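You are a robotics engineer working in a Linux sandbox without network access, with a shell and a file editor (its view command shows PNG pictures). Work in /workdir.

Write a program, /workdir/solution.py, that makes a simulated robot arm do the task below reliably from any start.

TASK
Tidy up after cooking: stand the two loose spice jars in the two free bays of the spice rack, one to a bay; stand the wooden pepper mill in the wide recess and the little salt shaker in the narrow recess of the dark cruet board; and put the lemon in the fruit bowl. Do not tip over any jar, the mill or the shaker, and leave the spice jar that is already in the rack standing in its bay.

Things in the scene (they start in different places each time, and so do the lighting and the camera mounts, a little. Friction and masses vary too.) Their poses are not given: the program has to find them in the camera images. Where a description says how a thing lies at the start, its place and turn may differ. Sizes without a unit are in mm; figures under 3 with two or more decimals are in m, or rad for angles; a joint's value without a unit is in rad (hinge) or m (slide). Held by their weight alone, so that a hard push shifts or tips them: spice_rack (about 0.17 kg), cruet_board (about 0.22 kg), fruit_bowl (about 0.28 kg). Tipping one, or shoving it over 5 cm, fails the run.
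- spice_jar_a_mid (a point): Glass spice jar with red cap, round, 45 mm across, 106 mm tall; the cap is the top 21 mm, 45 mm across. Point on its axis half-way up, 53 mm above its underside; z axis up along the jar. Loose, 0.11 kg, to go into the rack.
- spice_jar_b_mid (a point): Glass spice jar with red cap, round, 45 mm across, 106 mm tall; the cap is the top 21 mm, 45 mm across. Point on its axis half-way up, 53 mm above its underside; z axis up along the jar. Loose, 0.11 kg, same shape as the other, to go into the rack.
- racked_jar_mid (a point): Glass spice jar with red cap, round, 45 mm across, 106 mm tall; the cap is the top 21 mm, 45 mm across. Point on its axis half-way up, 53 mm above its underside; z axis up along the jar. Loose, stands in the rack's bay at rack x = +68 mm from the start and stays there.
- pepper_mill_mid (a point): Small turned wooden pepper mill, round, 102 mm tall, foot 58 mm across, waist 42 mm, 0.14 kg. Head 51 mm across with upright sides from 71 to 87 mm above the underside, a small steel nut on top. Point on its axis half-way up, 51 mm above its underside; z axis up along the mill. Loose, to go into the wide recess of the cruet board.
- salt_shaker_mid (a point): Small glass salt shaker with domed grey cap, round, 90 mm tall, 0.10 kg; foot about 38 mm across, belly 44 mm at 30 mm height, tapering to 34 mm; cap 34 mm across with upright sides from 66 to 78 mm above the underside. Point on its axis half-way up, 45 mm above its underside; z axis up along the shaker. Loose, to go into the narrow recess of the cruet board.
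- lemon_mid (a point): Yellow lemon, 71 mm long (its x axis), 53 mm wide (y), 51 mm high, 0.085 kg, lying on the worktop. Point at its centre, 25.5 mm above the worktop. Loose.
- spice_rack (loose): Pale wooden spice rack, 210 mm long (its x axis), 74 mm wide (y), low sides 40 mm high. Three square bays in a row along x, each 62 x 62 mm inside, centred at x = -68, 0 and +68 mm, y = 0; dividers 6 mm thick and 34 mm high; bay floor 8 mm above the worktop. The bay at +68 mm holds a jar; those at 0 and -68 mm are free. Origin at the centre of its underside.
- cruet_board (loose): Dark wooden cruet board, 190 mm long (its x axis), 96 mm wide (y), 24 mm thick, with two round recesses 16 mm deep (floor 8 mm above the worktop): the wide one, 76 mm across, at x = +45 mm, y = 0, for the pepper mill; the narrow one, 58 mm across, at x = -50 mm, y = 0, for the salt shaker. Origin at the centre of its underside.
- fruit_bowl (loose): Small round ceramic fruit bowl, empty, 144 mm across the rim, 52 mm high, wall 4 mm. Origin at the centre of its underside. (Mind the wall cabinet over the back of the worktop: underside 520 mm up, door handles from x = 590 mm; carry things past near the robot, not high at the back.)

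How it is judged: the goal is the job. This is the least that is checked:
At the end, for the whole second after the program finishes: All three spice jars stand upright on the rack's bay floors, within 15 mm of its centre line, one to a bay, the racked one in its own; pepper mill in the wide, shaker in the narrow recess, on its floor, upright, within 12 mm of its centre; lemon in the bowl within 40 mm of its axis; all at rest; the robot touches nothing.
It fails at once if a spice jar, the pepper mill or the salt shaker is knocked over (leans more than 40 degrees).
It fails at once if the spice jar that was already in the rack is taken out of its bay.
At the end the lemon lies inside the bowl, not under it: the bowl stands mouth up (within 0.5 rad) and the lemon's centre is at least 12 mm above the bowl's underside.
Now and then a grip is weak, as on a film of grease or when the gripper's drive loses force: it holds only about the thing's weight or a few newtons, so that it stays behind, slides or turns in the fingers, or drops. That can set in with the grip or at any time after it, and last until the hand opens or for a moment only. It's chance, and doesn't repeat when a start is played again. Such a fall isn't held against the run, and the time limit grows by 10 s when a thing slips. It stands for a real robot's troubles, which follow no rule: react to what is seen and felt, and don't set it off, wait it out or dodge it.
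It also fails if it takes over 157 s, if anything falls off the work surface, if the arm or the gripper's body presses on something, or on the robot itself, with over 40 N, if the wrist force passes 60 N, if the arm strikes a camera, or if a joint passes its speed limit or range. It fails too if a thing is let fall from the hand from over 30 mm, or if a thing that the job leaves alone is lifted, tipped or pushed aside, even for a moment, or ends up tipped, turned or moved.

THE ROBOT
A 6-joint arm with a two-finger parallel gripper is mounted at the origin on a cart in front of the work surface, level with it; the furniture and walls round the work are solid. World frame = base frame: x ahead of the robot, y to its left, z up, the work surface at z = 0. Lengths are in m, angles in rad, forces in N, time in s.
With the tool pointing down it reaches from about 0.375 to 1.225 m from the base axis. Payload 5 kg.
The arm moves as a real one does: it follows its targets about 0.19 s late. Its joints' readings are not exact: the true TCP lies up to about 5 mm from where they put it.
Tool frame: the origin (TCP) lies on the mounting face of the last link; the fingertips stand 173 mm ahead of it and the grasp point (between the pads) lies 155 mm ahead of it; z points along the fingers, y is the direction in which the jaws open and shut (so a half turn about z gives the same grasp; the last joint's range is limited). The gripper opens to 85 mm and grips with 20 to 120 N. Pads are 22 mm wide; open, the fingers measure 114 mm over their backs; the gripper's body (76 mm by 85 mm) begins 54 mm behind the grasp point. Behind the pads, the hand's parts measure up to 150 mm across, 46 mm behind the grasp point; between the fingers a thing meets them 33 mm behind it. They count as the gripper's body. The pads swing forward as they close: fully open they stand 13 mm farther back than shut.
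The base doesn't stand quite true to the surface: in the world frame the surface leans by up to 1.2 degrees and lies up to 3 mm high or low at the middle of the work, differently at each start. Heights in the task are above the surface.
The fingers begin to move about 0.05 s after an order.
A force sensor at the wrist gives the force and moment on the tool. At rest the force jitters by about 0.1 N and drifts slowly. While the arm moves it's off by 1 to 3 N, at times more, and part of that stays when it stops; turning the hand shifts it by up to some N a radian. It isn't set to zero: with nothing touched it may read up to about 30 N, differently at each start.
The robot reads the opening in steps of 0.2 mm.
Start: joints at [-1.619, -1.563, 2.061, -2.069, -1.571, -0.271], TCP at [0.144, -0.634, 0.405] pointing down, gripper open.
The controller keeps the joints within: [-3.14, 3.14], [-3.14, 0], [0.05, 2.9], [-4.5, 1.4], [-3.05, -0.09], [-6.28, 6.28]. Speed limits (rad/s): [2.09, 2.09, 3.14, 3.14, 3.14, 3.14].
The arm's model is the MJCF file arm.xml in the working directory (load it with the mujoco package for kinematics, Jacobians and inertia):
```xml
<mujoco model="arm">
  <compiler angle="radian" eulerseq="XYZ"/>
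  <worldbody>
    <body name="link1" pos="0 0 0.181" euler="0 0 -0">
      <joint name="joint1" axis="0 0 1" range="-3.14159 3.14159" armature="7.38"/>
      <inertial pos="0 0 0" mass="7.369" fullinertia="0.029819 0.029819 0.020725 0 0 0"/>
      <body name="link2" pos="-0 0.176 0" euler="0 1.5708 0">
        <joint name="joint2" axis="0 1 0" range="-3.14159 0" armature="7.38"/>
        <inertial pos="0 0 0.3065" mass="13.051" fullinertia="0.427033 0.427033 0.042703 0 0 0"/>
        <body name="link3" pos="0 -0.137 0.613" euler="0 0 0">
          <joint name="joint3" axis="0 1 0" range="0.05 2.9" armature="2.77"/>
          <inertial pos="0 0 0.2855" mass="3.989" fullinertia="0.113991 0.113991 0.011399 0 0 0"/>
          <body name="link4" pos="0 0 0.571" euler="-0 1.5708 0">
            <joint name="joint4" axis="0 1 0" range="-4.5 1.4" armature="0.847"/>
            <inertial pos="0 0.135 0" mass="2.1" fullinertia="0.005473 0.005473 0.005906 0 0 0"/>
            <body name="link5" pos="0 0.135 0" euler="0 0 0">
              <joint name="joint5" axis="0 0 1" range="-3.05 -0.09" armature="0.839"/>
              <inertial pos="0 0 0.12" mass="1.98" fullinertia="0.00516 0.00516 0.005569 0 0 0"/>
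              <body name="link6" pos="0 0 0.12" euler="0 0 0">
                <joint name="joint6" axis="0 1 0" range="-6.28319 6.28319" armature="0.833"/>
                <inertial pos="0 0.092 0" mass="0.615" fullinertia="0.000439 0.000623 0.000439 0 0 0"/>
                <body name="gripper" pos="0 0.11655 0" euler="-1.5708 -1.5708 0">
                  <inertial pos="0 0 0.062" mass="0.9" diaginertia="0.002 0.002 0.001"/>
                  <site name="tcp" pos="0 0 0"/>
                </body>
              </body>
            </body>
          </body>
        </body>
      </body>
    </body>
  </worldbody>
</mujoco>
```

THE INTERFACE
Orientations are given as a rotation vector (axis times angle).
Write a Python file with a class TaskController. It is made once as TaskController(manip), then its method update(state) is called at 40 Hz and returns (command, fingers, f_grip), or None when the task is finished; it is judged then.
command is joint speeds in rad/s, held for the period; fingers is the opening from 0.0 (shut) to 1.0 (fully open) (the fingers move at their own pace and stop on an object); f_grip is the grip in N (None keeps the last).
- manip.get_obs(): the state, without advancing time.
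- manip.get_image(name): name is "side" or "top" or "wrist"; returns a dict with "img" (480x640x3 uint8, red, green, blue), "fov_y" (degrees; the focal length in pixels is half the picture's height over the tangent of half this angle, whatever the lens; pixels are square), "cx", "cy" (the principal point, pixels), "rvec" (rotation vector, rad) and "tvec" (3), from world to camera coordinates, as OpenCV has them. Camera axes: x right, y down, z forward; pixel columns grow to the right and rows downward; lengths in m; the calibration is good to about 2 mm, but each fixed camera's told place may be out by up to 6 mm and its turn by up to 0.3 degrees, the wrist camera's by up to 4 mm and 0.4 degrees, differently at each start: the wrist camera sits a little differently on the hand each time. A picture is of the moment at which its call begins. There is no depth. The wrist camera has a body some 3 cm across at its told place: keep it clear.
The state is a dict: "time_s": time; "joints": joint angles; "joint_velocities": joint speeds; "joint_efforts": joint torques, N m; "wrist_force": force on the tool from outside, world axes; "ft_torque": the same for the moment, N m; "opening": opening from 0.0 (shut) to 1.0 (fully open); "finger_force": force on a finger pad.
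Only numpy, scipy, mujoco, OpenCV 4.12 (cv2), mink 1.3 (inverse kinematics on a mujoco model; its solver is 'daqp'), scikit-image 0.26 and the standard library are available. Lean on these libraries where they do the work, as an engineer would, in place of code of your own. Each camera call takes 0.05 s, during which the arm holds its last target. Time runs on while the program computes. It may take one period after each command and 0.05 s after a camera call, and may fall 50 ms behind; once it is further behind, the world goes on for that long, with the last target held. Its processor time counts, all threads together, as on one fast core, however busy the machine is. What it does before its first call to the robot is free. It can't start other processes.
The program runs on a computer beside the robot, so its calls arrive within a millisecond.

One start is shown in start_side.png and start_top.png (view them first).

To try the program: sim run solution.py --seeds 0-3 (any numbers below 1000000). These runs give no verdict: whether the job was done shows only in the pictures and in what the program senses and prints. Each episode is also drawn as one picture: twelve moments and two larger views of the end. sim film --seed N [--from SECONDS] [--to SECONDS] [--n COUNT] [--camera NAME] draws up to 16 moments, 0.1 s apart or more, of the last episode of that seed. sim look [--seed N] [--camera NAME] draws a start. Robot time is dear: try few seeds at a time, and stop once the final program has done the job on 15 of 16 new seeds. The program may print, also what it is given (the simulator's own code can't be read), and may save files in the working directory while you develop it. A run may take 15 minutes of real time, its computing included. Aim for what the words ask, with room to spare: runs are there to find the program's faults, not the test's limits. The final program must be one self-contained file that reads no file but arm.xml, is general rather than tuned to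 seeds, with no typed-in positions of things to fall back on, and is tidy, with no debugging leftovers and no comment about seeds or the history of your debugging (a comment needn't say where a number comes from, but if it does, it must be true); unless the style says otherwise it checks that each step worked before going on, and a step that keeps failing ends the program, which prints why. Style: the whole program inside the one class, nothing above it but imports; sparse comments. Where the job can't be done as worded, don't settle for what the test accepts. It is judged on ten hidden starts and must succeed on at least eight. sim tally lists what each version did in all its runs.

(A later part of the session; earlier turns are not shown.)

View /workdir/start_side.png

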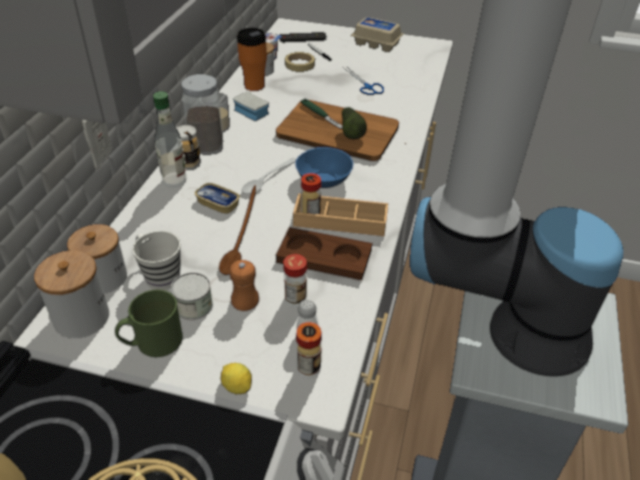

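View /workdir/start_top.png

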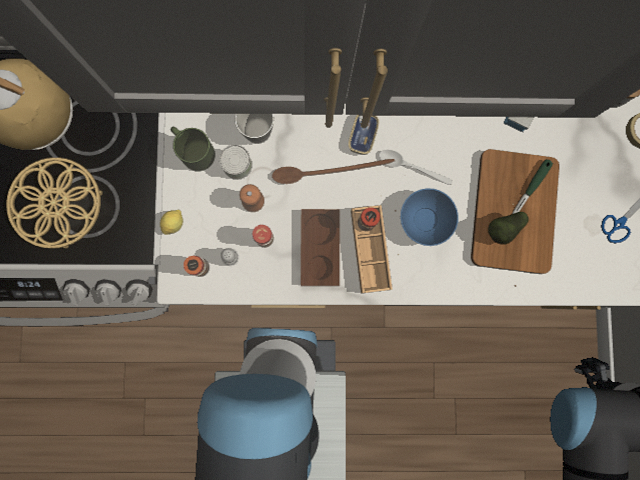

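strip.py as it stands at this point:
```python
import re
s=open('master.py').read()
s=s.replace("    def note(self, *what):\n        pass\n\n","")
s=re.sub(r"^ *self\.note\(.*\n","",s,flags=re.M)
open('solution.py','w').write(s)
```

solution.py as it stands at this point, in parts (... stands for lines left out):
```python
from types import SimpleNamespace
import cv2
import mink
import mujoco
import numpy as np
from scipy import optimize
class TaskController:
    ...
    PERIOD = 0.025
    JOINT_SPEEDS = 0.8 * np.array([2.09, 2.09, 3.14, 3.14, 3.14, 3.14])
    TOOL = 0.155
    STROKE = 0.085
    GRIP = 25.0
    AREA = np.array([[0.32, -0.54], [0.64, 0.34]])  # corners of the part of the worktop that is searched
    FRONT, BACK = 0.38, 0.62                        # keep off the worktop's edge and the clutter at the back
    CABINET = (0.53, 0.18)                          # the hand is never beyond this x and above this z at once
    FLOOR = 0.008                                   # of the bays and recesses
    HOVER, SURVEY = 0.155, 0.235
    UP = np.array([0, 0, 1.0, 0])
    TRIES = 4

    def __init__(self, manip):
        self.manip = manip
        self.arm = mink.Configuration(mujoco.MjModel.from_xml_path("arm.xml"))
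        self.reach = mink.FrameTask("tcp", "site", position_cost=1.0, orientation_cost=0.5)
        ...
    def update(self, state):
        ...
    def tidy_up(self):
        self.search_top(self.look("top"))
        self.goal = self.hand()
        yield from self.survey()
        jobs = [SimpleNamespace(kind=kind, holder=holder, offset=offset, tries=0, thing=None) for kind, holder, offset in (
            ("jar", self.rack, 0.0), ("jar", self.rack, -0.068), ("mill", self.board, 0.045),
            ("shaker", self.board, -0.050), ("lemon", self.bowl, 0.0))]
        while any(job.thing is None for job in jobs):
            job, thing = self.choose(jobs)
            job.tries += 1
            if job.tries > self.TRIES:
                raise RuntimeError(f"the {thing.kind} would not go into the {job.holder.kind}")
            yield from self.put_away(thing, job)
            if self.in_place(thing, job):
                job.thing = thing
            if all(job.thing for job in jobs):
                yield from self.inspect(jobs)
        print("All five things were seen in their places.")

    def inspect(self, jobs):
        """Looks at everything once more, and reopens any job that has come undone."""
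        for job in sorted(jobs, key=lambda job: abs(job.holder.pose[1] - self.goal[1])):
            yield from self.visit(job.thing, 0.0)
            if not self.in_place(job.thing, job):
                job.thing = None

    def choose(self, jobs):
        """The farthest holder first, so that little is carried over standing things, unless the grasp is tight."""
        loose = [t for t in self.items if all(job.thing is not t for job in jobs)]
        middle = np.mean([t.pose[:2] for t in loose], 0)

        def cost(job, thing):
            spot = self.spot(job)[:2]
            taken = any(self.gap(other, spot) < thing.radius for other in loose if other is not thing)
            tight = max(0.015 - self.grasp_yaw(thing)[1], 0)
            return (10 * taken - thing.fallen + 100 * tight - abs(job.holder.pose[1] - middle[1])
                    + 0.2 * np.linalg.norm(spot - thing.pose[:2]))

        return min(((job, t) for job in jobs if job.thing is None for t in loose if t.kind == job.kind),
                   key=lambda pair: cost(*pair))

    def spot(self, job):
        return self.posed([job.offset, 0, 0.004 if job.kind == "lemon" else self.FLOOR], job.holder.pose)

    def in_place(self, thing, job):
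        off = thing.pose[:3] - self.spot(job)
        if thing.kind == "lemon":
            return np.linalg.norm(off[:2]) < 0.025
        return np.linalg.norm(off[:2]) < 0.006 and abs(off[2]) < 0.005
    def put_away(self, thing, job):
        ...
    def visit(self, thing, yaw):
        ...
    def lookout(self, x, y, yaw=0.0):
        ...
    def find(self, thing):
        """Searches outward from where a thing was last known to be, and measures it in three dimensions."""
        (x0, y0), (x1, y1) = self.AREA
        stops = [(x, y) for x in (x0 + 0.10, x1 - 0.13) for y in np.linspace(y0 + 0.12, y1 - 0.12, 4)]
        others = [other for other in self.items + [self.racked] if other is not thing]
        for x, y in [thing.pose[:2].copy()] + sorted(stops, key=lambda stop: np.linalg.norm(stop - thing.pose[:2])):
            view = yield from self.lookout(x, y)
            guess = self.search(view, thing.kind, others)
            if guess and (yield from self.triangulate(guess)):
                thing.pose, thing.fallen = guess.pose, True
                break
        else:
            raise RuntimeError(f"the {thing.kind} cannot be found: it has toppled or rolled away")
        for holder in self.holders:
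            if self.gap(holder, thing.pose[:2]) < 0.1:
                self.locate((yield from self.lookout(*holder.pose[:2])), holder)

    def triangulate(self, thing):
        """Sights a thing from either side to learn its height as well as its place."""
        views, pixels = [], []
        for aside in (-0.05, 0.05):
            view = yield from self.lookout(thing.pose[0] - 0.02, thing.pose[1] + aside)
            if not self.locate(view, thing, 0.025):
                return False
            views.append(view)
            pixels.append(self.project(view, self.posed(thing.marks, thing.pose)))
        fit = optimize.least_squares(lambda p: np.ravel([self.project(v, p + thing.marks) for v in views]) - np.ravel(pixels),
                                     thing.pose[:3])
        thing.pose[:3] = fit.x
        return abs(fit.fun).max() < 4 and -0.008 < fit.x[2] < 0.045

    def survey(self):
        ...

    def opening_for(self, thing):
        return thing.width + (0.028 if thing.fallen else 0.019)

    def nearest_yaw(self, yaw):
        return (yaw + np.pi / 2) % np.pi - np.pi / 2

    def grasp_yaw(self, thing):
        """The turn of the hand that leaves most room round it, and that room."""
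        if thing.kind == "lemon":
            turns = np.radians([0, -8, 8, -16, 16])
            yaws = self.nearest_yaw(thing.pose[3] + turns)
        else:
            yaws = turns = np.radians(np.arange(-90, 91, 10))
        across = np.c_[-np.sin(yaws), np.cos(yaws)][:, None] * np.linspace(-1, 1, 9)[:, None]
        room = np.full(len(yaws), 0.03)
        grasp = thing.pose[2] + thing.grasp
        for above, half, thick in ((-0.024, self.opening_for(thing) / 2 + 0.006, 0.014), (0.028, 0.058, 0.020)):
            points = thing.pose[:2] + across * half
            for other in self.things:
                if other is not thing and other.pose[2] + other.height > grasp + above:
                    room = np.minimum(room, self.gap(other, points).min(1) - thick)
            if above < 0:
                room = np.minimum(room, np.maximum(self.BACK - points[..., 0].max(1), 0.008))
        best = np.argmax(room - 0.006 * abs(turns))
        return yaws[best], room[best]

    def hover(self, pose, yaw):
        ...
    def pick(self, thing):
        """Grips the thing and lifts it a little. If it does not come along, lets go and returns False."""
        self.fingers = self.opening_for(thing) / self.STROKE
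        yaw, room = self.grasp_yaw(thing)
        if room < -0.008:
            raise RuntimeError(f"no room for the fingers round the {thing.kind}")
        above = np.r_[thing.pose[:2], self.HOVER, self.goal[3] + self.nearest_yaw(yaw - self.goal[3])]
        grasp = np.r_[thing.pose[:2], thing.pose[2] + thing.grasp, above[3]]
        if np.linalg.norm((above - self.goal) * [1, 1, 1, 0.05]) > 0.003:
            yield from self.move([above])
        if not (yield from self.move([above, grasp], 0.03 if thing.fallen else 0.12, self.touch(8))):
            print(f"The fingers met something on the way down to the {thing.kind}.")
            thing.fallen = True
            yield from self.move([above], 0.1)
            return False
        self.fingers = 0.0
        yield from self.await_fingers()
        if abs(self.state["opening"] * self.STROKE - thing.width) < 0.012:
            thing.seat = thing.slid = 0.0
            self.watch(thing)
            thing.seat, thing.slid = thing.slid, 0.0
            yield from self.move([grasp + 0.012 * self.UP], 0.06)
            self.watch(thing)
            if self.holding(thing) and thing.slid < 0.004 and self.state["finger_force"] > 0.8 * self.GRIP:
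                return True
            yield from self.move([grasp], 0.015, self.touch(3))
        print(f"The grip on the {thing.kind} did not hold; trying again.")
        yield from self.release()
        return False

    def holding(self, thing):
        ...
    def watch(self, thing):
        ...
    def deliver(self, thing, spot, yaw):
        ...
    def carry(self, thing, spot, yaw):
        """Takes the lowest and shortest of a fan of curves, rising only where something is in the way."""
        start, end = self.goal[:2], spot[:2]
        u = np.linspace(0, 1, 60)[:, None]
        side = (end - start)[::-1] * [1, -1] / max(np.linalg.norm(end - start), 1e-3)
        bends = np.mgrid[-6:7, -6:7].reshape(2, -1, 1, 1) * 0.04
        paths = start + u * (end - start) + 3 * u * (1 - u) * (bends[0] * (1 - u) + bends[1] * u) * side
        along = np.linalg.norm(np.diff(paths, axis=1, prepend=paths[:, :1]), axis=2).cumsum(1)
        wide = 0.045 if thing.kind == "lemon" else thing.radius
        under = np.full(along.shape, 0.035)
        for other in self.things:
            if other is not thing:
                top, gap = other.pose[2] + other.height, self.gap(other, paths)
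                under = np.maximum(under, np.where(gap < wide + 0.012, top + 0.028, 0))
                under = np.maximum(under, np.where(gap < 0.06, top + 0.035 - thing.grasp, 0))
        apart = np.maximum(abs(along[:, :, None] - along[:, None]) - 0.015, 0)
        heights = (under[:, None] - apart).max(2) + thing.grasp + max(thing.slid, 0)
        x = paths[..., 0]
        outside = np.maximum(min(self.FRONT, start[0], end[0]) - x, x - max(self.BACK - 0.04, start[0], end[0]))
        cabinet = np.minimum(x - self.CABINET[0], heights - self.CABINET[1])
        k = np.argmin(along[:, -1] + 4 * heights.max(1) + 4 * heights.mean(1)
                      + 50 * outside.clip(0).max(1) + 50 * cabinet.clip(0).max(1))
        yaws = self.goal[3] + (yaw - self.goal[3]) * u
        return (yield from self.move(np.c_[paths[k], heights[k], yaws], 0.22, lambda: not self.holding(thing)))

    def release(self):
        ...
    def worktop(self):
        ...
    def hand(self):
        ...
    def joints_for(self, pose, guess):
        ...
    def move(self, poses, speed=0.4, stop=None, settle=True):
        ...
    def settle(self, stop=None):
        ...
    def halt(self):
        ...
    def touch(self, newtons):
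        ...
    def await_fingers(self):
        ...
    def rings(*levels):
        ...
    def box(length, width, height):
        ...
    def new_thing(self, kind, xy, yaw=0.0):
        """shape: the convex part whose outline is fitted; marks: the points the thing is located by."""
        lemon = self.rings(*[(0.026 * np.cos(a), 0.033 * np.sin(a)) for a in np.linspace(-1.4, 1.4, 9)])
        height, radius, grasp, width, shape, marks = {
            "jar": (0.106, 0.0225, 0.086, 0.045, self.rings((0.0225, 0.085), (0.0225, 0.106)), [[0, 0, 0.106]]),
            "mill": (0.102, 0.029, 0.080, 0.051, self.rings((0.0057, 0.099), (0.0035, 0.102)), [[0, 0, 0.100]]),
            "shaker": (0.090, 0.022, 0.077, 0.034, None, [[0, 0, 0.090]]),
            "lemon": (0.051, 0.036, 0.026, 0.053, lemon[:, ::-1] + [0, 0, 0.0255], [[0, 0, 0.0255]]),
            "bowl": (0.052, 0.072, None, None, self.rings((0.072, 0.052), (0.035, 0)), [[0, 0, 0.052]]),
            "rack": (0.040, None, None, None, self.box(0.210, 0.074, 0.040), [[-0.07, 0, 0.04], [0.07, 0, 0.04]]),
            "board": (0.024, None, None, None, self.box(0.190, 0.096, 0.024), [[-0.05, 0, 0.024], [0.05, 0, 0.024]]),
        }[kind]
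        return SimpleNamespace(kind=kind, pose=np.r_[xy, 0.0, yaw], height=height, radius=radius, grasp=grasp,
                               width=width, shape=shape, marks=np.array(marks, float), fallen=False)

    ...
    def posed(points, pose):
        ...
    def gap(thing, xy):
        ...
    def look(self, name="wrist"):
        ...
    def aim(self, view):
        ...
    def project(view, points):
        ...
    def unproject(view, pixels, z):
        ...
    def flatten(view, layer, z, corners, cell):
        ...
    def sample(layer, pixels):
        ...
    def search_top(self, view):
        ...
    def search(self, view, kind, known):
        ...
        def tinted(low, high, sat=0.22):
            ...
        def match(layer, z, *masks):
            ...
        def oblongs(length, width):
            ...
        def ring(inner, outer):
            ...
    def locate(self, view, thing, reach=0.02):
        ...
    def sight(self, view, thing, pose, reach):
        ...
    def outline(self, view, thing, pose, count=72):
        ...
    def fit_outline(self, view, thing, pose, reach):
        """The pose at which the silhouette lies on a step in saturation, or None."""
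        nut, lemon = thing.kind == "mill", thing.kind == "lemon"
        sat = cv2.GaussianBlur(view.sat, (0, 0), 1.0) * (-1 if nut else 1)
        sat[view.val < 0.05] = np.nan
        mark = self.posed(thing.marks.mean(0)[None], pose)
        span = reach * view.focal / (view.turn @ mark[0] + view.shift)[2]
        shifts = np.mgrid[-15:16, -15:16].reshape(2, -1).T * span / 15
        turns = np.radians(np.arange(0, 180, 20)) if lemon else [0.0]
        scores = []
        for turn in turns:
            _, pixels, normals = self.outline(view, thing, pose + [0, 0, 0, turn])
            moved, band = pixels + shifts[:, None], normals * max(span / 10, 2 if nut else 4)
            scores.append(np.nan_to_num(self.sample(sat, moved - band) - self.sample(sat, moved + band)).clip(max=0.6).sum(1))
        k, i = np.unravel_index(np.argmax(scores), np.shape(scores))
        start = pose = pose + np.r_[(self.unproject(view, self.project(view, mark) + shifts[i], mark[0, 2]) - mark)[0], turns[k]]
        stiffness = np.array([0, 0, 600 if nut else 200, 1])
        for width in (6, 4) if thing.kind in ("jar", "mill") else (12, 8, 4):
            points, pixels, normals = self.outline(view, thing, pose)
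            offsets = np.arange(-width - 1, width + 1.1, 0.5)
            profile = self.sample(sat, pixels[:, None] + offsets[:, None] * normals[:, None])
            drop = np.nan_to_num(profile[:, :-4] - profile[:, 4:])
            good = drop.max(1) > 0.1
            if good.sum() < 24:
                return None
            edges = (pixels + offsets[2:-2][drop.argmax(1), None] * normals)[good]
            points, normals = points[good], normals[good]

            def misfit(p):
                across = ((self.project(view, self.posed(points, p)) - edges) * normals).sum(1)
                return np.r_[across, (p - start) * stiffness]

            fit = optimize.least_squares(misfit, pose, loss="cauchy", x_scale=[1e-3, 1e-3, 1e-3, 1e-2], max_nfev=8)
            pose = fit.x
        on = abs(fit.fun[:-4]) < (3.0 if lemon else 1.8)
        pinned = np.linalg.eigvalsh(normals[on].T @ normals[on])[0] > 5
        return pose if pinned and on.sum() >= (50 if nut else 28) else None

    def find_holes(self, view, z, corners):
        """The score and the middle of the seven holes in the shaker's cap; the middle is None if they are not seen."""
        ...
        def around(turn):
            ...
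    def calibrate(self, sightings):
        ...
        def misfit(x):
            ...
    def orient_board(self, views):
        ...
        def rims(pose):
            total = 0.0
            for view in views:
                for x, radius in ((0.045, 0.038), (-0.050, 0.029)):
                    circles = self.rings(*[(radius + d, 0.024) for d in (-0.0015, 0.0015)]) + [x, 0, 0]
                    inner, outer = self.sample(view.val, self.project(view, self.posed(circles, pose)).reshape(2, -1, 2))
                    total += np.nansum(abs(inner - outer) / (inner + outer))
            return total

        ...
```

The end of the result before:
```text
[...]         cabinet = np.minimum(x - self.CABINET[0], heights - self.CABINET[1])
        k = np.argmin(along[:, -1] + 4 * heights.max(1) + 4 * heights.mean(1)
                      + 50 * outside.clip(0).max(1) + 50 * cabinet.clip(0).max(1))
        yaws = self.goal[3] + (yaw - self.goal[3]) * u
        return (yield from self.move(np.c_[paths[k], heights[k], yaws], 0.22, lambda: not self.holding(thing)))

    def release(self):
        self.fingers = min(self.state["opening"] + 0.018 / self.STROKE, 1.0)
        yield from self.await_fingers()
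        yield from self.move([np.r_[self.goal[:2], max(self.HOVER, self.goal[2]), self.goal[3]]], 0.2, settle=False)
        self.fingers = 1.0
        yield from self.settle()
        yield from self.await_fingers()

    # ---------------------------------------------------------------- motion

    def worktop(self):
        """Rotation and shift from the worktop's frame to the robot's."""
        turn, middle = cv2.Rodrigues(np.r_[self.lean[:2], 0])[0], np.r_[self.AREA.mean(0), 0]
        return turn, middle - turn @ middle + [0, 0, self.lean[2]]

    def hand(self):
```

```bash
cd /workdir; cat > ed4.py <<'E'
s=open('master.py').read()
def between(a,b,new):
    global s
    i=s.index(a);j=s.index(b,i);s=s[:i]+new+s[j:]
def rep(a,b):
    global s
    assert a in s,a
    s=s.replace(a,b)
between("        jobs = [SimpleNamespace","        while any(job",'''        places = (("jar", self.rack, 0.0), ("jar", self.rack, -0.068), ("mill", self.board, 0.045),
                  ("shaker", self.board, -0.050), ("lemon", self.bowl, 0.0))
        jobs = [SimpleNamespace(kind=kind, holder=holder, offset=x, tries=0, thing=None) for kind, holder, x in places]
''')
between("    def choose","    def spot(",'''    def choose(self, jobs):
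        """Each grasp when it has most room; otherwise the farthest holder first, to carry over few standing things."""
        loose = [t for t in self.items if all(job.thing is not t for job in jobs)]
        middle = np.mean([t.pose[1] for t in loose])

        def cost(job, thing):
            spot = self.spot(job)[:2]
            taken = any(self.gap(other, spot) < thing.radius for other in loose if other is not thing)
            tidied = [self.new_thing(other.kind, self.spot(other)[:2]) for other in jobs if other is not job]
            now, last = (min(self.grasp_yaw(thing, around)[1], 0.015)
                         for around in (self.things, self.holders + [self.racked] + tidied))
            return (10 * taken - thing.fallen + 100 * (last - now) - abs(job.holder.pose[1] - middle)
                    + 0.2 * np.linalg.norm(spot - thing.pose[:2]))

        return min(((job, t) for job in jobs if job.thing is None for t in loose if t.kind == job.kind),
                   key=lambda pair: cost(*pair))

''')
rep("def grasp_yaw(self, thing):","def grasp_yaw(self, thing, around=None):")
rep("""            for other in self.things:
                if other is not thing and other.pose[2]""","""            for other in around or self.things:
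                if other is not thing and other.pose[2]""")
rep("""        for above, half, thick in ((-0.024, self.opening_for(thing) / 2 + 0.006, 0.014), (0.028, 0.058, 0.020)):
""","""        fingers, knuckles = (-0.024, self.opening_for(thing) / 2 + 0.006, 0.014), (0.028, 0.058, 0.020)
        for above, half, thick in (fingers, knuckles):
""")
rep("""        fit = optimize.least_squares(lambda p: np.ravel([self.project(v, p + thing.marks) for v in views]) - np.ravel(pixels),
                                     thing.pose[:3])
""","""        fit = optimize.least_squares(
            lambda p: np.ravel([self.project(v, p + thing.marks) for v in views]) - np.ravel(pixels), thing.pose[:3])
""")
rep("""            scores.append(np.nan_to_num(self.sample(sat, moved - band) - self.sample(sat, moved + band)).clip(max=0.6).sum(1))
""","""            step = np.nan_to_num(self.sample(sat, moved - band) - self.sample(sat, moved + band))
            scores.append(step.clip(max=0.6).sum(1))
""")
rep("""        start = pose = pose + np.r_[(self.unproject(view, self.project(view, mark) + shifts[i], mark[0, 2]) - mark)[0], turns[k]]
""","""        shifted = self.unproject(view, self.project(view, mark) + shifts[i], mark[0, 2])
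        start = pose = pose + np.r_[shifted[0] - mark[0], turns[k]]
""")
rep("""                    inner, outer = self.sample(view.val, self.project(view, self.posed(circles, pose)).reshape(2, -1, 2))
""","""                    pixels = self.project(view, self.posed(circles, pose))
                    inner, outer = self.sample(view.val, pixels.reshape(2, -1, 2))
""")
rep("""        \"\"\"shape: the convex part whose outline is fitted; marks: the points the thing is located by.\"\"\"
""","""        \"\"\"shape: the convex part whose outline is fitted; marks: the points the thing is located by.

        seat: how much lower than planned it sat in the fingers when gripped; slid: how far it has slid since.
        \"\"\"
""")
rep("marks=np.array(marks, float), fallen=False)","marks=np.array(marks, float), fallen=False, seat=0.0, slid=0.0)")
rep("""width=width, shape=shape, marks=np.array(marks, float), fallen=False, seat=0.0, slid=0.0)""","""width=width, shape=shape, marks=np.array(marks, float), fallen=False, seat=0, slid=0)""")
rep("# the hand is never beyond this x and above this z at once","# keep from going beyond this x and above this z at once")
rep("    HOVER, SURVEY = 0.155, 0.235\n","    HOVER, SURVEY = 0.155, 0.235                    # heights of the empty hand\n")
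rep("if guess and (yield","if guess is not None and (yield")
open('master.py','w').write(s)
E
python ed4.py; python strip.py; awk 'length>120{print FILENAME": "FNR" "length}' solution.py
sed -e 's/c.note=lambda.*/c.note=lambda *a:0/; s/^    print()$//' t4.py | sed -e '/P.append/,$d' > t5.py; cat >> t5.py <<'E'
    res=[]
    for ly in np.radians([0,45,90,135]):
        import copy;d=copy.copy(c);d.things=copy.deepcopy(c.things);d.holders=d.things[:3];d.bowl,d.board,d.rack=d.holders
        d.racked=[t for t in d.things if t.pose[2]>0][0];d.items=[t for t in d.things[3:] if t is not d.racked];d.items[0].pose[3]=ly
        jobs=[solution.SimpleNamespace(kind=k,holder=h,offset=x,thing=None) for k,h,x in (("jar",d.rack,0),("jar",d.rack,-.068),("mill",d.board,.045),("lemon",d.bowl,0))]
        w=(1,'')
        for _ in range(4):
            j,t=d.choose(jobs);w=min(w,(d.grasp_yaw(t)[1],t.kind));t.pose[:3]=d.spot(j);j.thing=t
        res.append(w)
    print('%.0f %s'%(min(res)[0]*1000,min(res)[1]),end=' | ')
E
python t5.py; echo; sed -n 345,720p solution.py
```

```text
8 lemon | 30 jar | 7 lemon | 17 lemon | 29 jar | 30 jar | 18 lemon | 24 lemon | 30 jar | 29 jar | 25 lemon | 15 lemon | 27 lemon | 30 jar | 16 lemon | 12 lemon | 30 jar | 20 lemon | 24 lemon | 28 lemon | 25 lemon | 15 lemon | 15 lemon | 16 lemon | 14 lemon | 30 jar | 23 lemon | 16 lemon | 21 lemon | 14 lemon | 30 mill | 30 jar | 3 lemon | 20 lemon | 10 lemon | 30 jar | 14 lemon | 20 lemon | 30 jar | 23 lemon | 
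        turn, middle = cv2.Rodrigues(np.r_[self.lean[:2], 0])[0], np.r_[self.AREA.mean(0), 0]
        return turn, middle - turn @ middle + [0, 0, self.lean[2]]

    def hand(self):
        self.arm.update(self.state["joints"])
        frame = self.arm.get_transform_frame_to_world("tcp", "site").as_matrix()
        tilt, rise = self.worktop()
        axes = tilt.T @ frame[:3, :3]
        yaw = np.arctan2(axes[0, 1], -axes[1, 1])
        if self.goal is not None:
            yaw = np.unwrap([self.goal[3], yaw])[1]
        return np.r_[(frame[:3, 3] - rise) @ tilt + self.TOOL * axes[:, 2], yaw]

    def joints_for(self, pose, guess):
        tilt, rise = self.worktop()
        axes = tilt @ mink.SO3.from_rpy_radians(np.pi, 0.0, pose[3]).as_matrix()
        origin = tilt @ pose[:3] + rise - self.TOOL * axes[:, 2]
        self.reach.set_target(mink.SE3.from_rotation_and_translation(mink.SO3.from_matrix(axes), origin))
        self.arm.update(guess)
        for _ in range(2):
            self.arm.integrate_inplace(mink.solve_ik(self.arm, [self.reach], 1.0, "daqp", 1e-6), 1.0)
        return self.arm.q

    def move(self, poses, speed=0.4, stop=None, settle=True):
        """Follows the poses, easing in and out. False if stop() cut the move short."""
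        poses = np.vstack([self.goal, poses])
        along = np.r_[0, np.linalg.norm(np.diff(poses, axis=0) * [1, 1, 1, 0.5 * speed], axis=1).cumsum()]
        ticks = np.linspace(0, along[-1], int(along[-1] / speed / self.PERIOD) + 2)
        ramp = 2 * int(2 + 12 * speed) + 1
        ticks = np.convolve(np.pad(ticks, ramp - 1, "edge"), np.ones(ramp) / ramp, "valid")
        path = np.column_stack([np.interp(ticks, along, column) for column in poses.T])
        mismatch = self.target - self.joints_for(self.goal, self.target)
        for i, pose in enumerate(path):
            self.goal = pose
            yield self.joints_for(pose, self.target) + mismatch * (1 - (i + 1) / len(path))
            if stop and stop():
                return (yield from self.halt())
        return (yield from self.settle(stop)) if settle else True

    def settle(self, stop=None):
        for _ in range(60):
            if np.max(abs(self.state["joints"] - self.target)) < 0.001:
                return True
            yield self.target
            if stop and stop():
                return (yield from self.halt())
        raise RuntimeError("the arm is held back by something")

    def halt(self):
        """Pulls the target, which runs ahead of the arm, back to where the arm is."""
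        joints, self.goal = np.array(self.state["joints"]), self.hand()
        for _ in range(12):
            yield joints
        return False

    def touch(self, newtons):
        rest = np.array(self.state["wrist_force"])
        return lambda: np.linalg.norm((self.state["wrist_force"] - rest) * [0.6, 0.6, 1]) > newtons

    def await_fingers(self):
        openings = []
        while len(openings) < 6 or (np.ptp(openings[-4:]) > 0.004 and len(openings) < 80):
            yield self.target
            openings.append(self.state["opening"])

    # ---------------------------------------------------------------- models

    @staticmethod
    def rings(*levels):
        a = np.linspace(0, 2 * np.pi, 48, endpoint=False)
        return np.vstack([np.c_[r * np.cos(a), r * np.sin(a), np.full(48, z)] for r, z in levels])

    @staticmethod
    def box(length, width, height):
        return np.array([[x * length / 2, y * width / 2, z] for x in (-1, 1) for y in (-1, 1) for z in (0, height)])

    def new_thing(self, kind, xy, yaw=0.0):
        """shape: the convex part whose outline is fitted; marks: the points the thing is located by.

        seat: how much lower than planned it sat in the fingers when gripped; slid: how far it has slid since.
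        """
        lemon = self.rings(*[(0.026 * np.cos(a), 0.033 * np.sin(a)) for a in np.linspace(-1.4, 1.4, 9)])
        height, radius, grasp, width, shape, marks = {
            "jar": (0.106, 0.0225, 0.086, 0.045, self.rings((0.0225, 0.085), (0.0225, 0.106)), [[0, 0, 0.106]]),
            "mill": (0.102, 0.029, 0.080, 0.051, self.rings((0.0057, 0.099), (0.0035, 0.102)), [[0, 0, 0.100]]),
            "shaker": (0.090, 0.022, 0.077, 0.034, None, [[0, 0, 0.090]]),
            "lemon": (0.051, 0.036, 0.026, 0.053, lemon[:, ::-1] + [0, 0, 0.0255], [[0, 0, 0.0255]]),
            "bowl": (0.052, 0.072, None, None, self.rings((0.072, 0.052), (0.035, 0)), [[0, 0, 0.052]]),
            "rack": (0.040, None, None, None, self.box(0.210, 0.074, 0.040), [[-0.07, 0, 0.04], [0.07, 0, 0.04]]),
            "board": (0.024, None, None, None, self.box(0.190, 0.096, 0.024), [[-0.05, 0, 0.024], [0.05, 0, 0.024]]),
        }[kind]
        return SimpleNamespace(kind=kind, pose=np.r_[xy, 0.0, yaw], height=height, radius=radius, grasp=grasp,
                               width=width, shape=shape, marks=np.array(marks, float), fallen=False, seat=0, slid=0)

    @staticmethod
    def posed(points, pose):
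        c, s = np.cos(pose[3]), np.sin(pose[3])
        return np.asarray(points) @ np.array([[c, s, 0], [-s, c, 0], [0, 0, 1]]) + pose[:3]

    @staticmethod
    def gap(thing, xy):
        """Level distance from points to the thing's footprint."""
        d = np.asarray(xy) - thing.pose[:2]
        if thing.radius:
            return np.linalg.norm(d, axis=-1) - thing.radius
        c, s = np.cos(thing.pose[3]), np.sin(thing.pose[3])
        out = abs(d @ np.array([[c, -s], [s, c]])) - thing.shape.max(0)[:2]
        return np.linalg.norm(np.maximum(out, 0), axis=-1) + np.minimum(out.max(-1), 0)

    # ---------------------------------------------------------------- cameras

    def look(self, name="wrist"):
        """A picture as hue, saturation and value, balanced so that the worktop is white."""
        shot = self.manip.get_image(name)
        sample = shot["img"][::6, ::6].reshape(-1, 3).astype(float)
        black = max(np.percentile(sample.min(1), 1) - 6, 0)
        grey = sample[sample.min(1) >= 0.72 * sample.max(1)]
        white = np.median(grey[grey.sum(1) >= np.percentile(grey.sum(1), 60)], 0)
        curve = (np.maximum(np.arange(256)[:, None, None] - black, 0) + 2) / (white - black + 2)
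        hue, sat, val = cv2.split(cv2.cvtColor(cv2.LUT(shot["img"], curve.astype(np.float32)), cv2.COLOR_RGB2HSV))
        hue[hue > 300] -= 360
        view = SimpleNamespace(name=name, hue=hue, sat=sat, val=val, centre=np.array([shot["cx"], shot["cy"]]),
                               focal=len(hue) / 2 / np.tan(np.radians(shot["fov_y"]) / 2),
                               told=(cv2.Rodrigues(np.array(shot["rvec"]))[0], np.array(shot["tvec"])))
        self.aim(view)
        return view

    def aim(self, view):
        (turn, shift), (tilt, rise) = view.told, self.worktop()
        view.turn, view.shift = turn @ tilt, turn @ rise + shift
        if view.name == "wrist":
            skew = cv2.Rodrigues(self.mount[:3])[0]
            view.turn, view.shift = skew @ view.turn, skew @ view.shift + self.mount[3:]

    @staticmethod
    def project(view, points):
        p = points @ view.turn.T + view.shift
        return p[..., :2] / p[..., 2:] * view.focal + view.centre

    @staticmethod
    def unproject(view, pixels, z):
        rays = np.c_[(pixels - view.centre) / view.focal, np.ones(len(pixels))] @ view.turn
        eye = -view.shift @ view.turn
        return eye + rays * ((z - eye[2]) / rays[:, 2])[:, None]

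    @staticmethod
    def flatten(view, layer, z, corners, cell):
        """A picture resampled on a level grid at height z: rows along x, columns along y."""
        grid = np.array([[0, cell, corners[0][0]], [cell, 0, corners[0][1]], [0, 0, z]])
        lens = np.array([[view.focal, 0, view.centre[0]], [0, view.focal, view.centre[1]], [0, 0, 1]])
        warp = lens @ (view.turn @ grid + np.outer(view.shift, [0, 0, 1]))
        rows, columns = np.round((corners[1] - corners[0]) / cell).astype(int)
        return cv2.warpPerspective(layer.astype(np.float32), warp, (columns, rows),
                                   flags=cv2.INTER_LINEAR | cv2.WARP_INVERSE_MAP)

    @staticmethod
    def sample(layer, pixels):
        return cv2.remap(layer, pixels.astype(np.float32), None, cv2.INTER_LINEAR, borderValue=np.nan)

    # ---------------------------------------------------------------- rough search from above

    def search_top(self, view):
        """Everything but the shaker, which hardly shows from so far off."""
        found = []
        for kind in ("bowl", "board", "rack", "lemon", "mill", "jar", "jar", "jar"):
            thing = self.search(view, kind, [t for t in found if (t.kind, kind) != ("rack", "jar")])
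            if thing is None:
                raise RuntimeError(f"a {kind} is missing from the top camera's picture")
            found.append(thing)
        self.things, self.holders = found, found[:3]
        self.bowl, self.board, self.rack = self.holders
        self.racked = min(found[-3:], key=lambda jar: self.gap(self.rack, jar.pose[:2]))
        self.racked.pose[2] = self.FLOOR
        self.items = [thing for thing in found[3:] if thing is not self.racked]
        if self.posed(self.racked.pose[:3] - self.rack.pose[:3], [0, 0, 0, -self.rack.pose[3]])[0] < 0:
            self.rack.pose[3] += np.pi

    def search(self, view, kind, known):
        """Finds a thing to a centimetre or so by colour and footprint, away from the known ones. None if unseen."""
        if kind == "shaker":
            _, point = self.find_holes(view, 0.090, self.AREA)
            return None if point is None else self.new_thing(kind, point[:2])
        cell, yaws = 0.003, [0.0]
        u, v = np.mgrid[-44:45, -44:45] * cell
        r = np.hypot(u, v)

        def tinted(low, high, sat=0.22):
            return (view.hue > low) & (view.hue < high) & (view.sat > sat) & (view.val > 0.08)

        def match(layer, z, *masks):
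            flat = self.flatten(view, layer, z, self.AREA, cell)
            return np.array([cv2.filter2D(flat, -1, inside / inside.sum() - outside / outside.sum(),
                                          borderType=cv2.BORDER_CONSTANT) for inside, outside in masks])

        def oblongs(length, width):
            outs = [np.maximum(abs(u * np.cos(a) + v * np.sin(a)) - length / 2,
                               abs(v * np.cos(a) - u * np.sin(a)) - width / 2) for a in yaws]
            return [(out < 0, (out > 0.003) & (out < 0.012)) for out in outs]

        def ring(inner, outer):
            return (r > inner) & (r < outer)

        if kind in ("board", "rack"):
            yaws = np.radians(np.arange(-90, 90, 3))
        if kind == "bowl":
            scores = match(tinted(170, 270), 0.052, (r < 0.072, ring(0.075, 0.085))) - 0.6
        elif kind == "board":
            scores = match(tinted(0, 25), 0.020, *oblongs(0.190, 0.096)) - 0.45
        elif kind == "rack":
            scores = match(tinted(22, 70, 0.18), 0.030, *oblongs(0.210, 0.074)) - 0.45
        elif kind == "lemon":
            scores = match(tinted(40, 75, 0.3), 0.0255, (r < 0.027, ring(0.038, 0.045))) - 0.6
        elif kind == "mill":
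            scores = (match(tinted(14, 38), 0.092, (ring(0.009, 0.023), ring(0.040, 0.046)))
                      + 2 * match(view.sat, 0.100, (ring(0.008, 0.014), r < 0.004)) - 1.0)
        else:
            red = tinted(-25, 32, 0.3) * view.sat * (view.val > 0.15)
            sectors = [ring(0.029, 0.035) & (u * np.cos(a) + v * np.sin(a) > 0.7 * r) for a in np.arange(8) * np.pi / 4]
            scores = match(red, 0.106, *[(ring(0.014, 0.021), out) for out in sectors]).min(0, keepdims=True) - 0.2
        cells = np.moveaxis(np.indices(scores.shape[1:]), 0, -1) * cell + self.AREA[0]
        scores[:, cells[..., 0] > self.BACK - 0.02] = -1
        for other in known:
            scores[:, self.gap(other, cells) < 0.015] = -1
        k, i, j = np.unravel_index(scores.argmax(), scores.shape)
        return self.new_thing(kind, cells[i, j], yaws[k]) if scores[k, i, j] > 0 else None

    # ---------------------------------------------------------------- measuring with the wrist camera

    def locate(self, view, thing, reach=0.02):
        pose = self.sight(view, thing, thing.pose, reach)
        if pose is not None:
            thing.pose = pose
        return pose is not None

    def sight(self, view, thing, pose, reach):
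        """The thing's pose, looked for within reach of the given one and at its height, or None."""
        mark = self.posed(thing.marks.mean(0), pose)
        if np.any(abs(self.project(view, mark) - view.centre) > [310, 235]):
            return None
        if thing.kind == "shaker":
            _, point = self.find_holes(view, mark[2], pose[:2] + np.outer([-1, 1], [reach + 0.01] * 2))
            return None if point is None else np.r_[point[:2], pose[2:]]
        found = self.fit_outline(view, thing, pose, reach)
        if found is None:
            return None
        point = self.unproject(view, self.project(view, self.posed(thing.marks.mean(0)[None], found)), mark[2])[0]
        return np.r_[point[:2], pose[2], found[3]]

    def outline(self, view, thing, pose, count=72):
        """Evenly spaced model points on the silhouette, with their pixels and outward normals."""
        pixels = self.project(view, self.posed(thing.shape, pose))
        hull = cv2.convexHull(pixels.astype(np.float32), returnPoints=False).ravel()
        hull = np.r_[hull, hull[0]]
        sides = np.diff(pixels[hull], axis=0)
        lengths = np.linalg.norm(sides, axis=1)
        at = np.interp((np.arange(count) + 0.5) / count * lengths.sum(), np.r_[0, lengths.cumsum()], range(len(hull)))
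        i, part = at.astype(int), (at % 1)[:, None]
        points = thing.shape[hull[i]] * (1 - part) + thing.shape[hull[i + 1]] * part
        return points, self.project(view, self.posed(points, pose)), sides[i, ::-1] * [1, -1] / lengths[i, None]

    def fit_outline(self, view, thing, pose, reach):
        """The pose at which the silhouette lies on a step in saturation, or None."""
        nut, lemon = thing.kind == "mill", thing.kind == "lemon"
        sat = cv2.GaussianBlur(view.sat, (0, 0), 1.0) * (-1 if nut else 1)
        sat[view.val < 0.05] = np.nan
        mark = self.posed(thing.marks.mean(0)[None], pose)
        span = reach * view.focal / (view.turn @ mark[0] + view.shift)[2]
        shifts = np.mgrid[-15:16, -15:16].reshape(2, -1).T * span / 15
        turns = np.radians(np.arange(0, 180, 20)) if lemon else [0.0]
        scores = []
        for turn in turns:
            _, pixels, normals = self.outline(view, thing, pose + [0, 0, 0, turn])
            moved, band = pixels + shifts[:, None], normals * max(span / 10, 2 if nut else 4)
            step = np.nan_to_num(self.sample(sat, moved - band) - self.sample(sat, moved + band))
            scores.append(step.clip(max=0.6).sum(1))
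        k, i = np.unravel_index(np.argmax(scores), np.shape(scores))
        shifted = self.unproject(view, self.project(view, mark) + shifts[i], mark[0, 2])
        start = pose = pose + np.r_[shifted[0] - mark[0], turns[k]]
        stiffness = np.array([0, 0, 600 if nut else 200, 1])
        for width in (6, 4) if thing.kind in ("jar", "mill") else (12, 8, 4):
            points, pixels, normals = self.outline(view, thing, pose)
            offsets = np.arange(-width - 1, width + 1.1, 0.5)
            profile = self.sample(sat, pixels[:, None] + offsets[:, None] * normals[:, None])
            drop = np.nan_to_num(profile[:, :-4] - profile[:, 4:])
            good = drop.max(1) > 0.1
            if good.sum() < 24:
                return None
            edges = (pixels + offsets[2:-2][drop.argmax(1), None] * normals)[good]
            points, normals = points[good], normals[good]

            def misfit(p):
                across = ((self.project(view, self.posed(points, p)) - edges) * normals).sum(1)
                return np.r_[across, (p - start) * stiffness]

            fit = optimize.least_squares(misfit, pose, loss="cauchy", x_scale=[1e-3, 1e-3, 1e-3, 1e-2], max_nfev=8)
            pose = fit.x
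        on = abs(fit.fun[:-4]) < (3.0 if lemon else 1.8)
        pinned = np.linalg.eigvalsh(normals[on].T @ normals[on])[0] > 5
        return pose if pinned and on.sum() >= (50 if nut else 28) else None

    def find_holes(self, view, z, corners):
        """The score and the middle of the seven holes in the shaker's cap; the middle is None if they are not seen."""
        cell, ring = 0.0004, 0.0065
        seen = self.unproject(view, np.array([[0, 0], [640, 0], [0, 480], [640, 480]]), z)[:, :2]
        corners = np.array([np.maximum(corners[0], seen.min(0)), np.minimum(corners[1], seen.max(0))])
        if np.any(corners[1] - corners[0] < 0.02):
            return 0.0, None
        light = cv2.GaussianBlur(np.log(self.flatten(view, view.val, z, corners, cell) + 0.02), (0, 0), 1.0)
        spots = cv2.morphologyEx(light, cv2.MORPH_BLACKHAT, cv2.getStructuringElement(cv2.MORPH_ELLIPSE, (11, 11)))
        pale = cv2.blur(self.flatten(view, (view.sat < 0.25) & (view.val > 0.12), z, corners, cell), (41, 41))
        wide = np.pad(cv2.dilate(spots, np.ones((3, 3))), 20)
        rows, columns = np.nonzero((spots > 0.15) & (spots == wide[20:-20, 20:-20]) & (pale > 0.75))
        if not len(rows):
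            return 0.0, None
        angles = np.radians(np.arange(0, 360, 5)).reshape(6, 12)

        def around(turn):
            down, right = (np.round(ring / cell * f(angles + turn)).astype(int) + 20 for f in (np.cos, np.sin))
            return wide[rows[:, None, None] + down, columns[:, None, None] + right]

        scores = (np.minimum(around(0).min(1), spots[rows, columns, None]) - np.median(around(np.pi / 6), 1)).max(1)
        k = scores.argmax()
        return scores[k], np.r_[corners[0] + np.array([rows[k], columns[k]]) * cell, z] if scores[k] > 0.17 else None

    def calibrate(self, sightings):
        """Fits the wrist camera's mount, the worktop's lean and all poses together; returns the misfit in pixels."""
        spread = np.r_[[0.004] * 3, [0.0025] * 3, 0.012, 0.012, 0.004]
        views = {id(view): view for _, view, _ in sightings}.values()
        start = np.array([thing.pose[[0, 1, 3]] for thing in self.things]).ravel()

        def misfit(x):
            self.mount, self.lean = x[:6], x[6:9]
            for view in views:
                self.aim(view)
            for thing, pose in zip(self.things, x[9:].reshape(-1, 3)):
                thing.pose[[0, 1, 3]] = pose
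            errors = [(self.project(view, self.posed(thing.marks, thing.pose)) - pixels).ravel()
                      * (0.3 if thing.kind == "lemon" else 1) for thing, view, pixels in sightings]
            return np.concatenate(errors + [x[:9] / spread, x[9:] - start])

        x = np.r_[self.mount, self.lean, start]
        for loss in ("linear", "cauchy"):
            x = optimize.least_squares(misfit, x, loss=loss, f_scale=1.5, x_scale="jac", max_nfev=12, ftol=1e-3).x
        return np.percentile(abs(misfit(x)[:-len(x)]), 80)

    def orient_board(self, views):
        """Turns the board's x axis towards the wide recess, going by which way round the rims show."""
        def rims(pose):
            total = 0.0
            for view in views:
                for x, radius in ((0.045, 0.038), (-0.050, 0.029)):
                    circles = self.rings(*[(radius + d, 0.024) for d in (-0.0015, 0.0015)]) + [x, 0, 0]
                    pixels = self.project(view, self.posed(circles, pose))
                    inner, outer = self.sample(view.val, pixels.reshape(2, -1, 2))
                    total += np.nansum(abs(inner - outer) / (inner + outer))
            return total

        self.board.pose = max(self.board.pose, self.board.pose + [0, 0, 0, np.pi], key=rims)
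```

```bash
cd /workdir; python - <<'E'
s=open('master.py').read()
a="""        self.watch(thing)
        landing ="""
assert a in s
s=s.replace(a,"""        self.watch(thing)
        if thing.slid > 0.005:
            print(f"The {thing.kind} has slid {1000 * thing.slid:.0f} mm in the fingers; allowing for it.")
        landing =""")
open('master.py','w').write(s)
E
python strip.py; md5sum solution.py; sim run solution.py --seeds 2000-2007 > f1.txt; grep -v drawn f1.txt
```

```text
3423c7285c47410df6cc6256108e1cda  solution.py
seed 2000: ran (80.73 s, 0.5 s of it while the program computed)
  peaks (forces smoothed over 0.04 s; joint_speed as a share of its limit): {'wrist_N': 20.33, 'joint_speed': 0.63}
  printed:
    All five things were seen in their places.
seed 2001: ran (78.08 s, 0.57 s of it while the program computed)
  peaks (forces smoothed over 0.04 s; joint_speed as a share of its limit): {'wrist_N': 18.43, 'joint_speed': 0.63}
  printed:
    All five things were seen in their places.
seed 2002: ran (77.63 s, 0.5 s of it while the program computed)
  peaks (forces smoothed over 0.04 s; joint_speed as a share of its limit): {'wrist_N': 17.53, 'joint_speed': 0.63}
  printed:
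    All five things were seen in their places.
seed 2003: ran (80.06 s, 0.46 s of it while the program computed)
  peaks (forces smoothed over 0.04 s; joint_speed as a share of its limit): {'wrist_N': 19.0, 'joint_speed': 0.63}
  printed:
    All five things were seen in their places.
seed 2004: ran (77.53 s, 0.36 s of it while the program computed)
  peaks (forces smoothed over 0.04 s; joint_speed as a share of its limit): {'wrist_N': 17.54, 'joint_speed': 0.63}
  printed:
    All five things were seen in their places.
seed 2005: ran (85.38 s, 0.45 s of it while the program computed)
  peaks (forces smoothed over 0.04 s; joint_speed as a share of its limit): {'wrist_N': 23.98, 'joint_speed': 0.65}
  printed:
    The grip on the jar did not hold; trying again.
    All five things were seen in their places.
seed 2006: ran (86.63 s, 0.31 s of it while the program computed)
  peaks (forces smoothed over 0.04 s; joint_speed as a share of its limit): {'wrist_N': 23.86, 'joint_speed': 0.63}
  printed:
    The grip on the lemon did not hold; trying again.
    All five things were seen in their places.
seed 2007: ran (80.27 s, 0.74 s of it while the program computed)
  peaks (forces smoothed over 0.04 s; joint_speed as a share of its limit): {'wrist_N': 19.58, 'joint_speed': 0.63}
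  printed:
    All five things were seen in their places.
8 run
```

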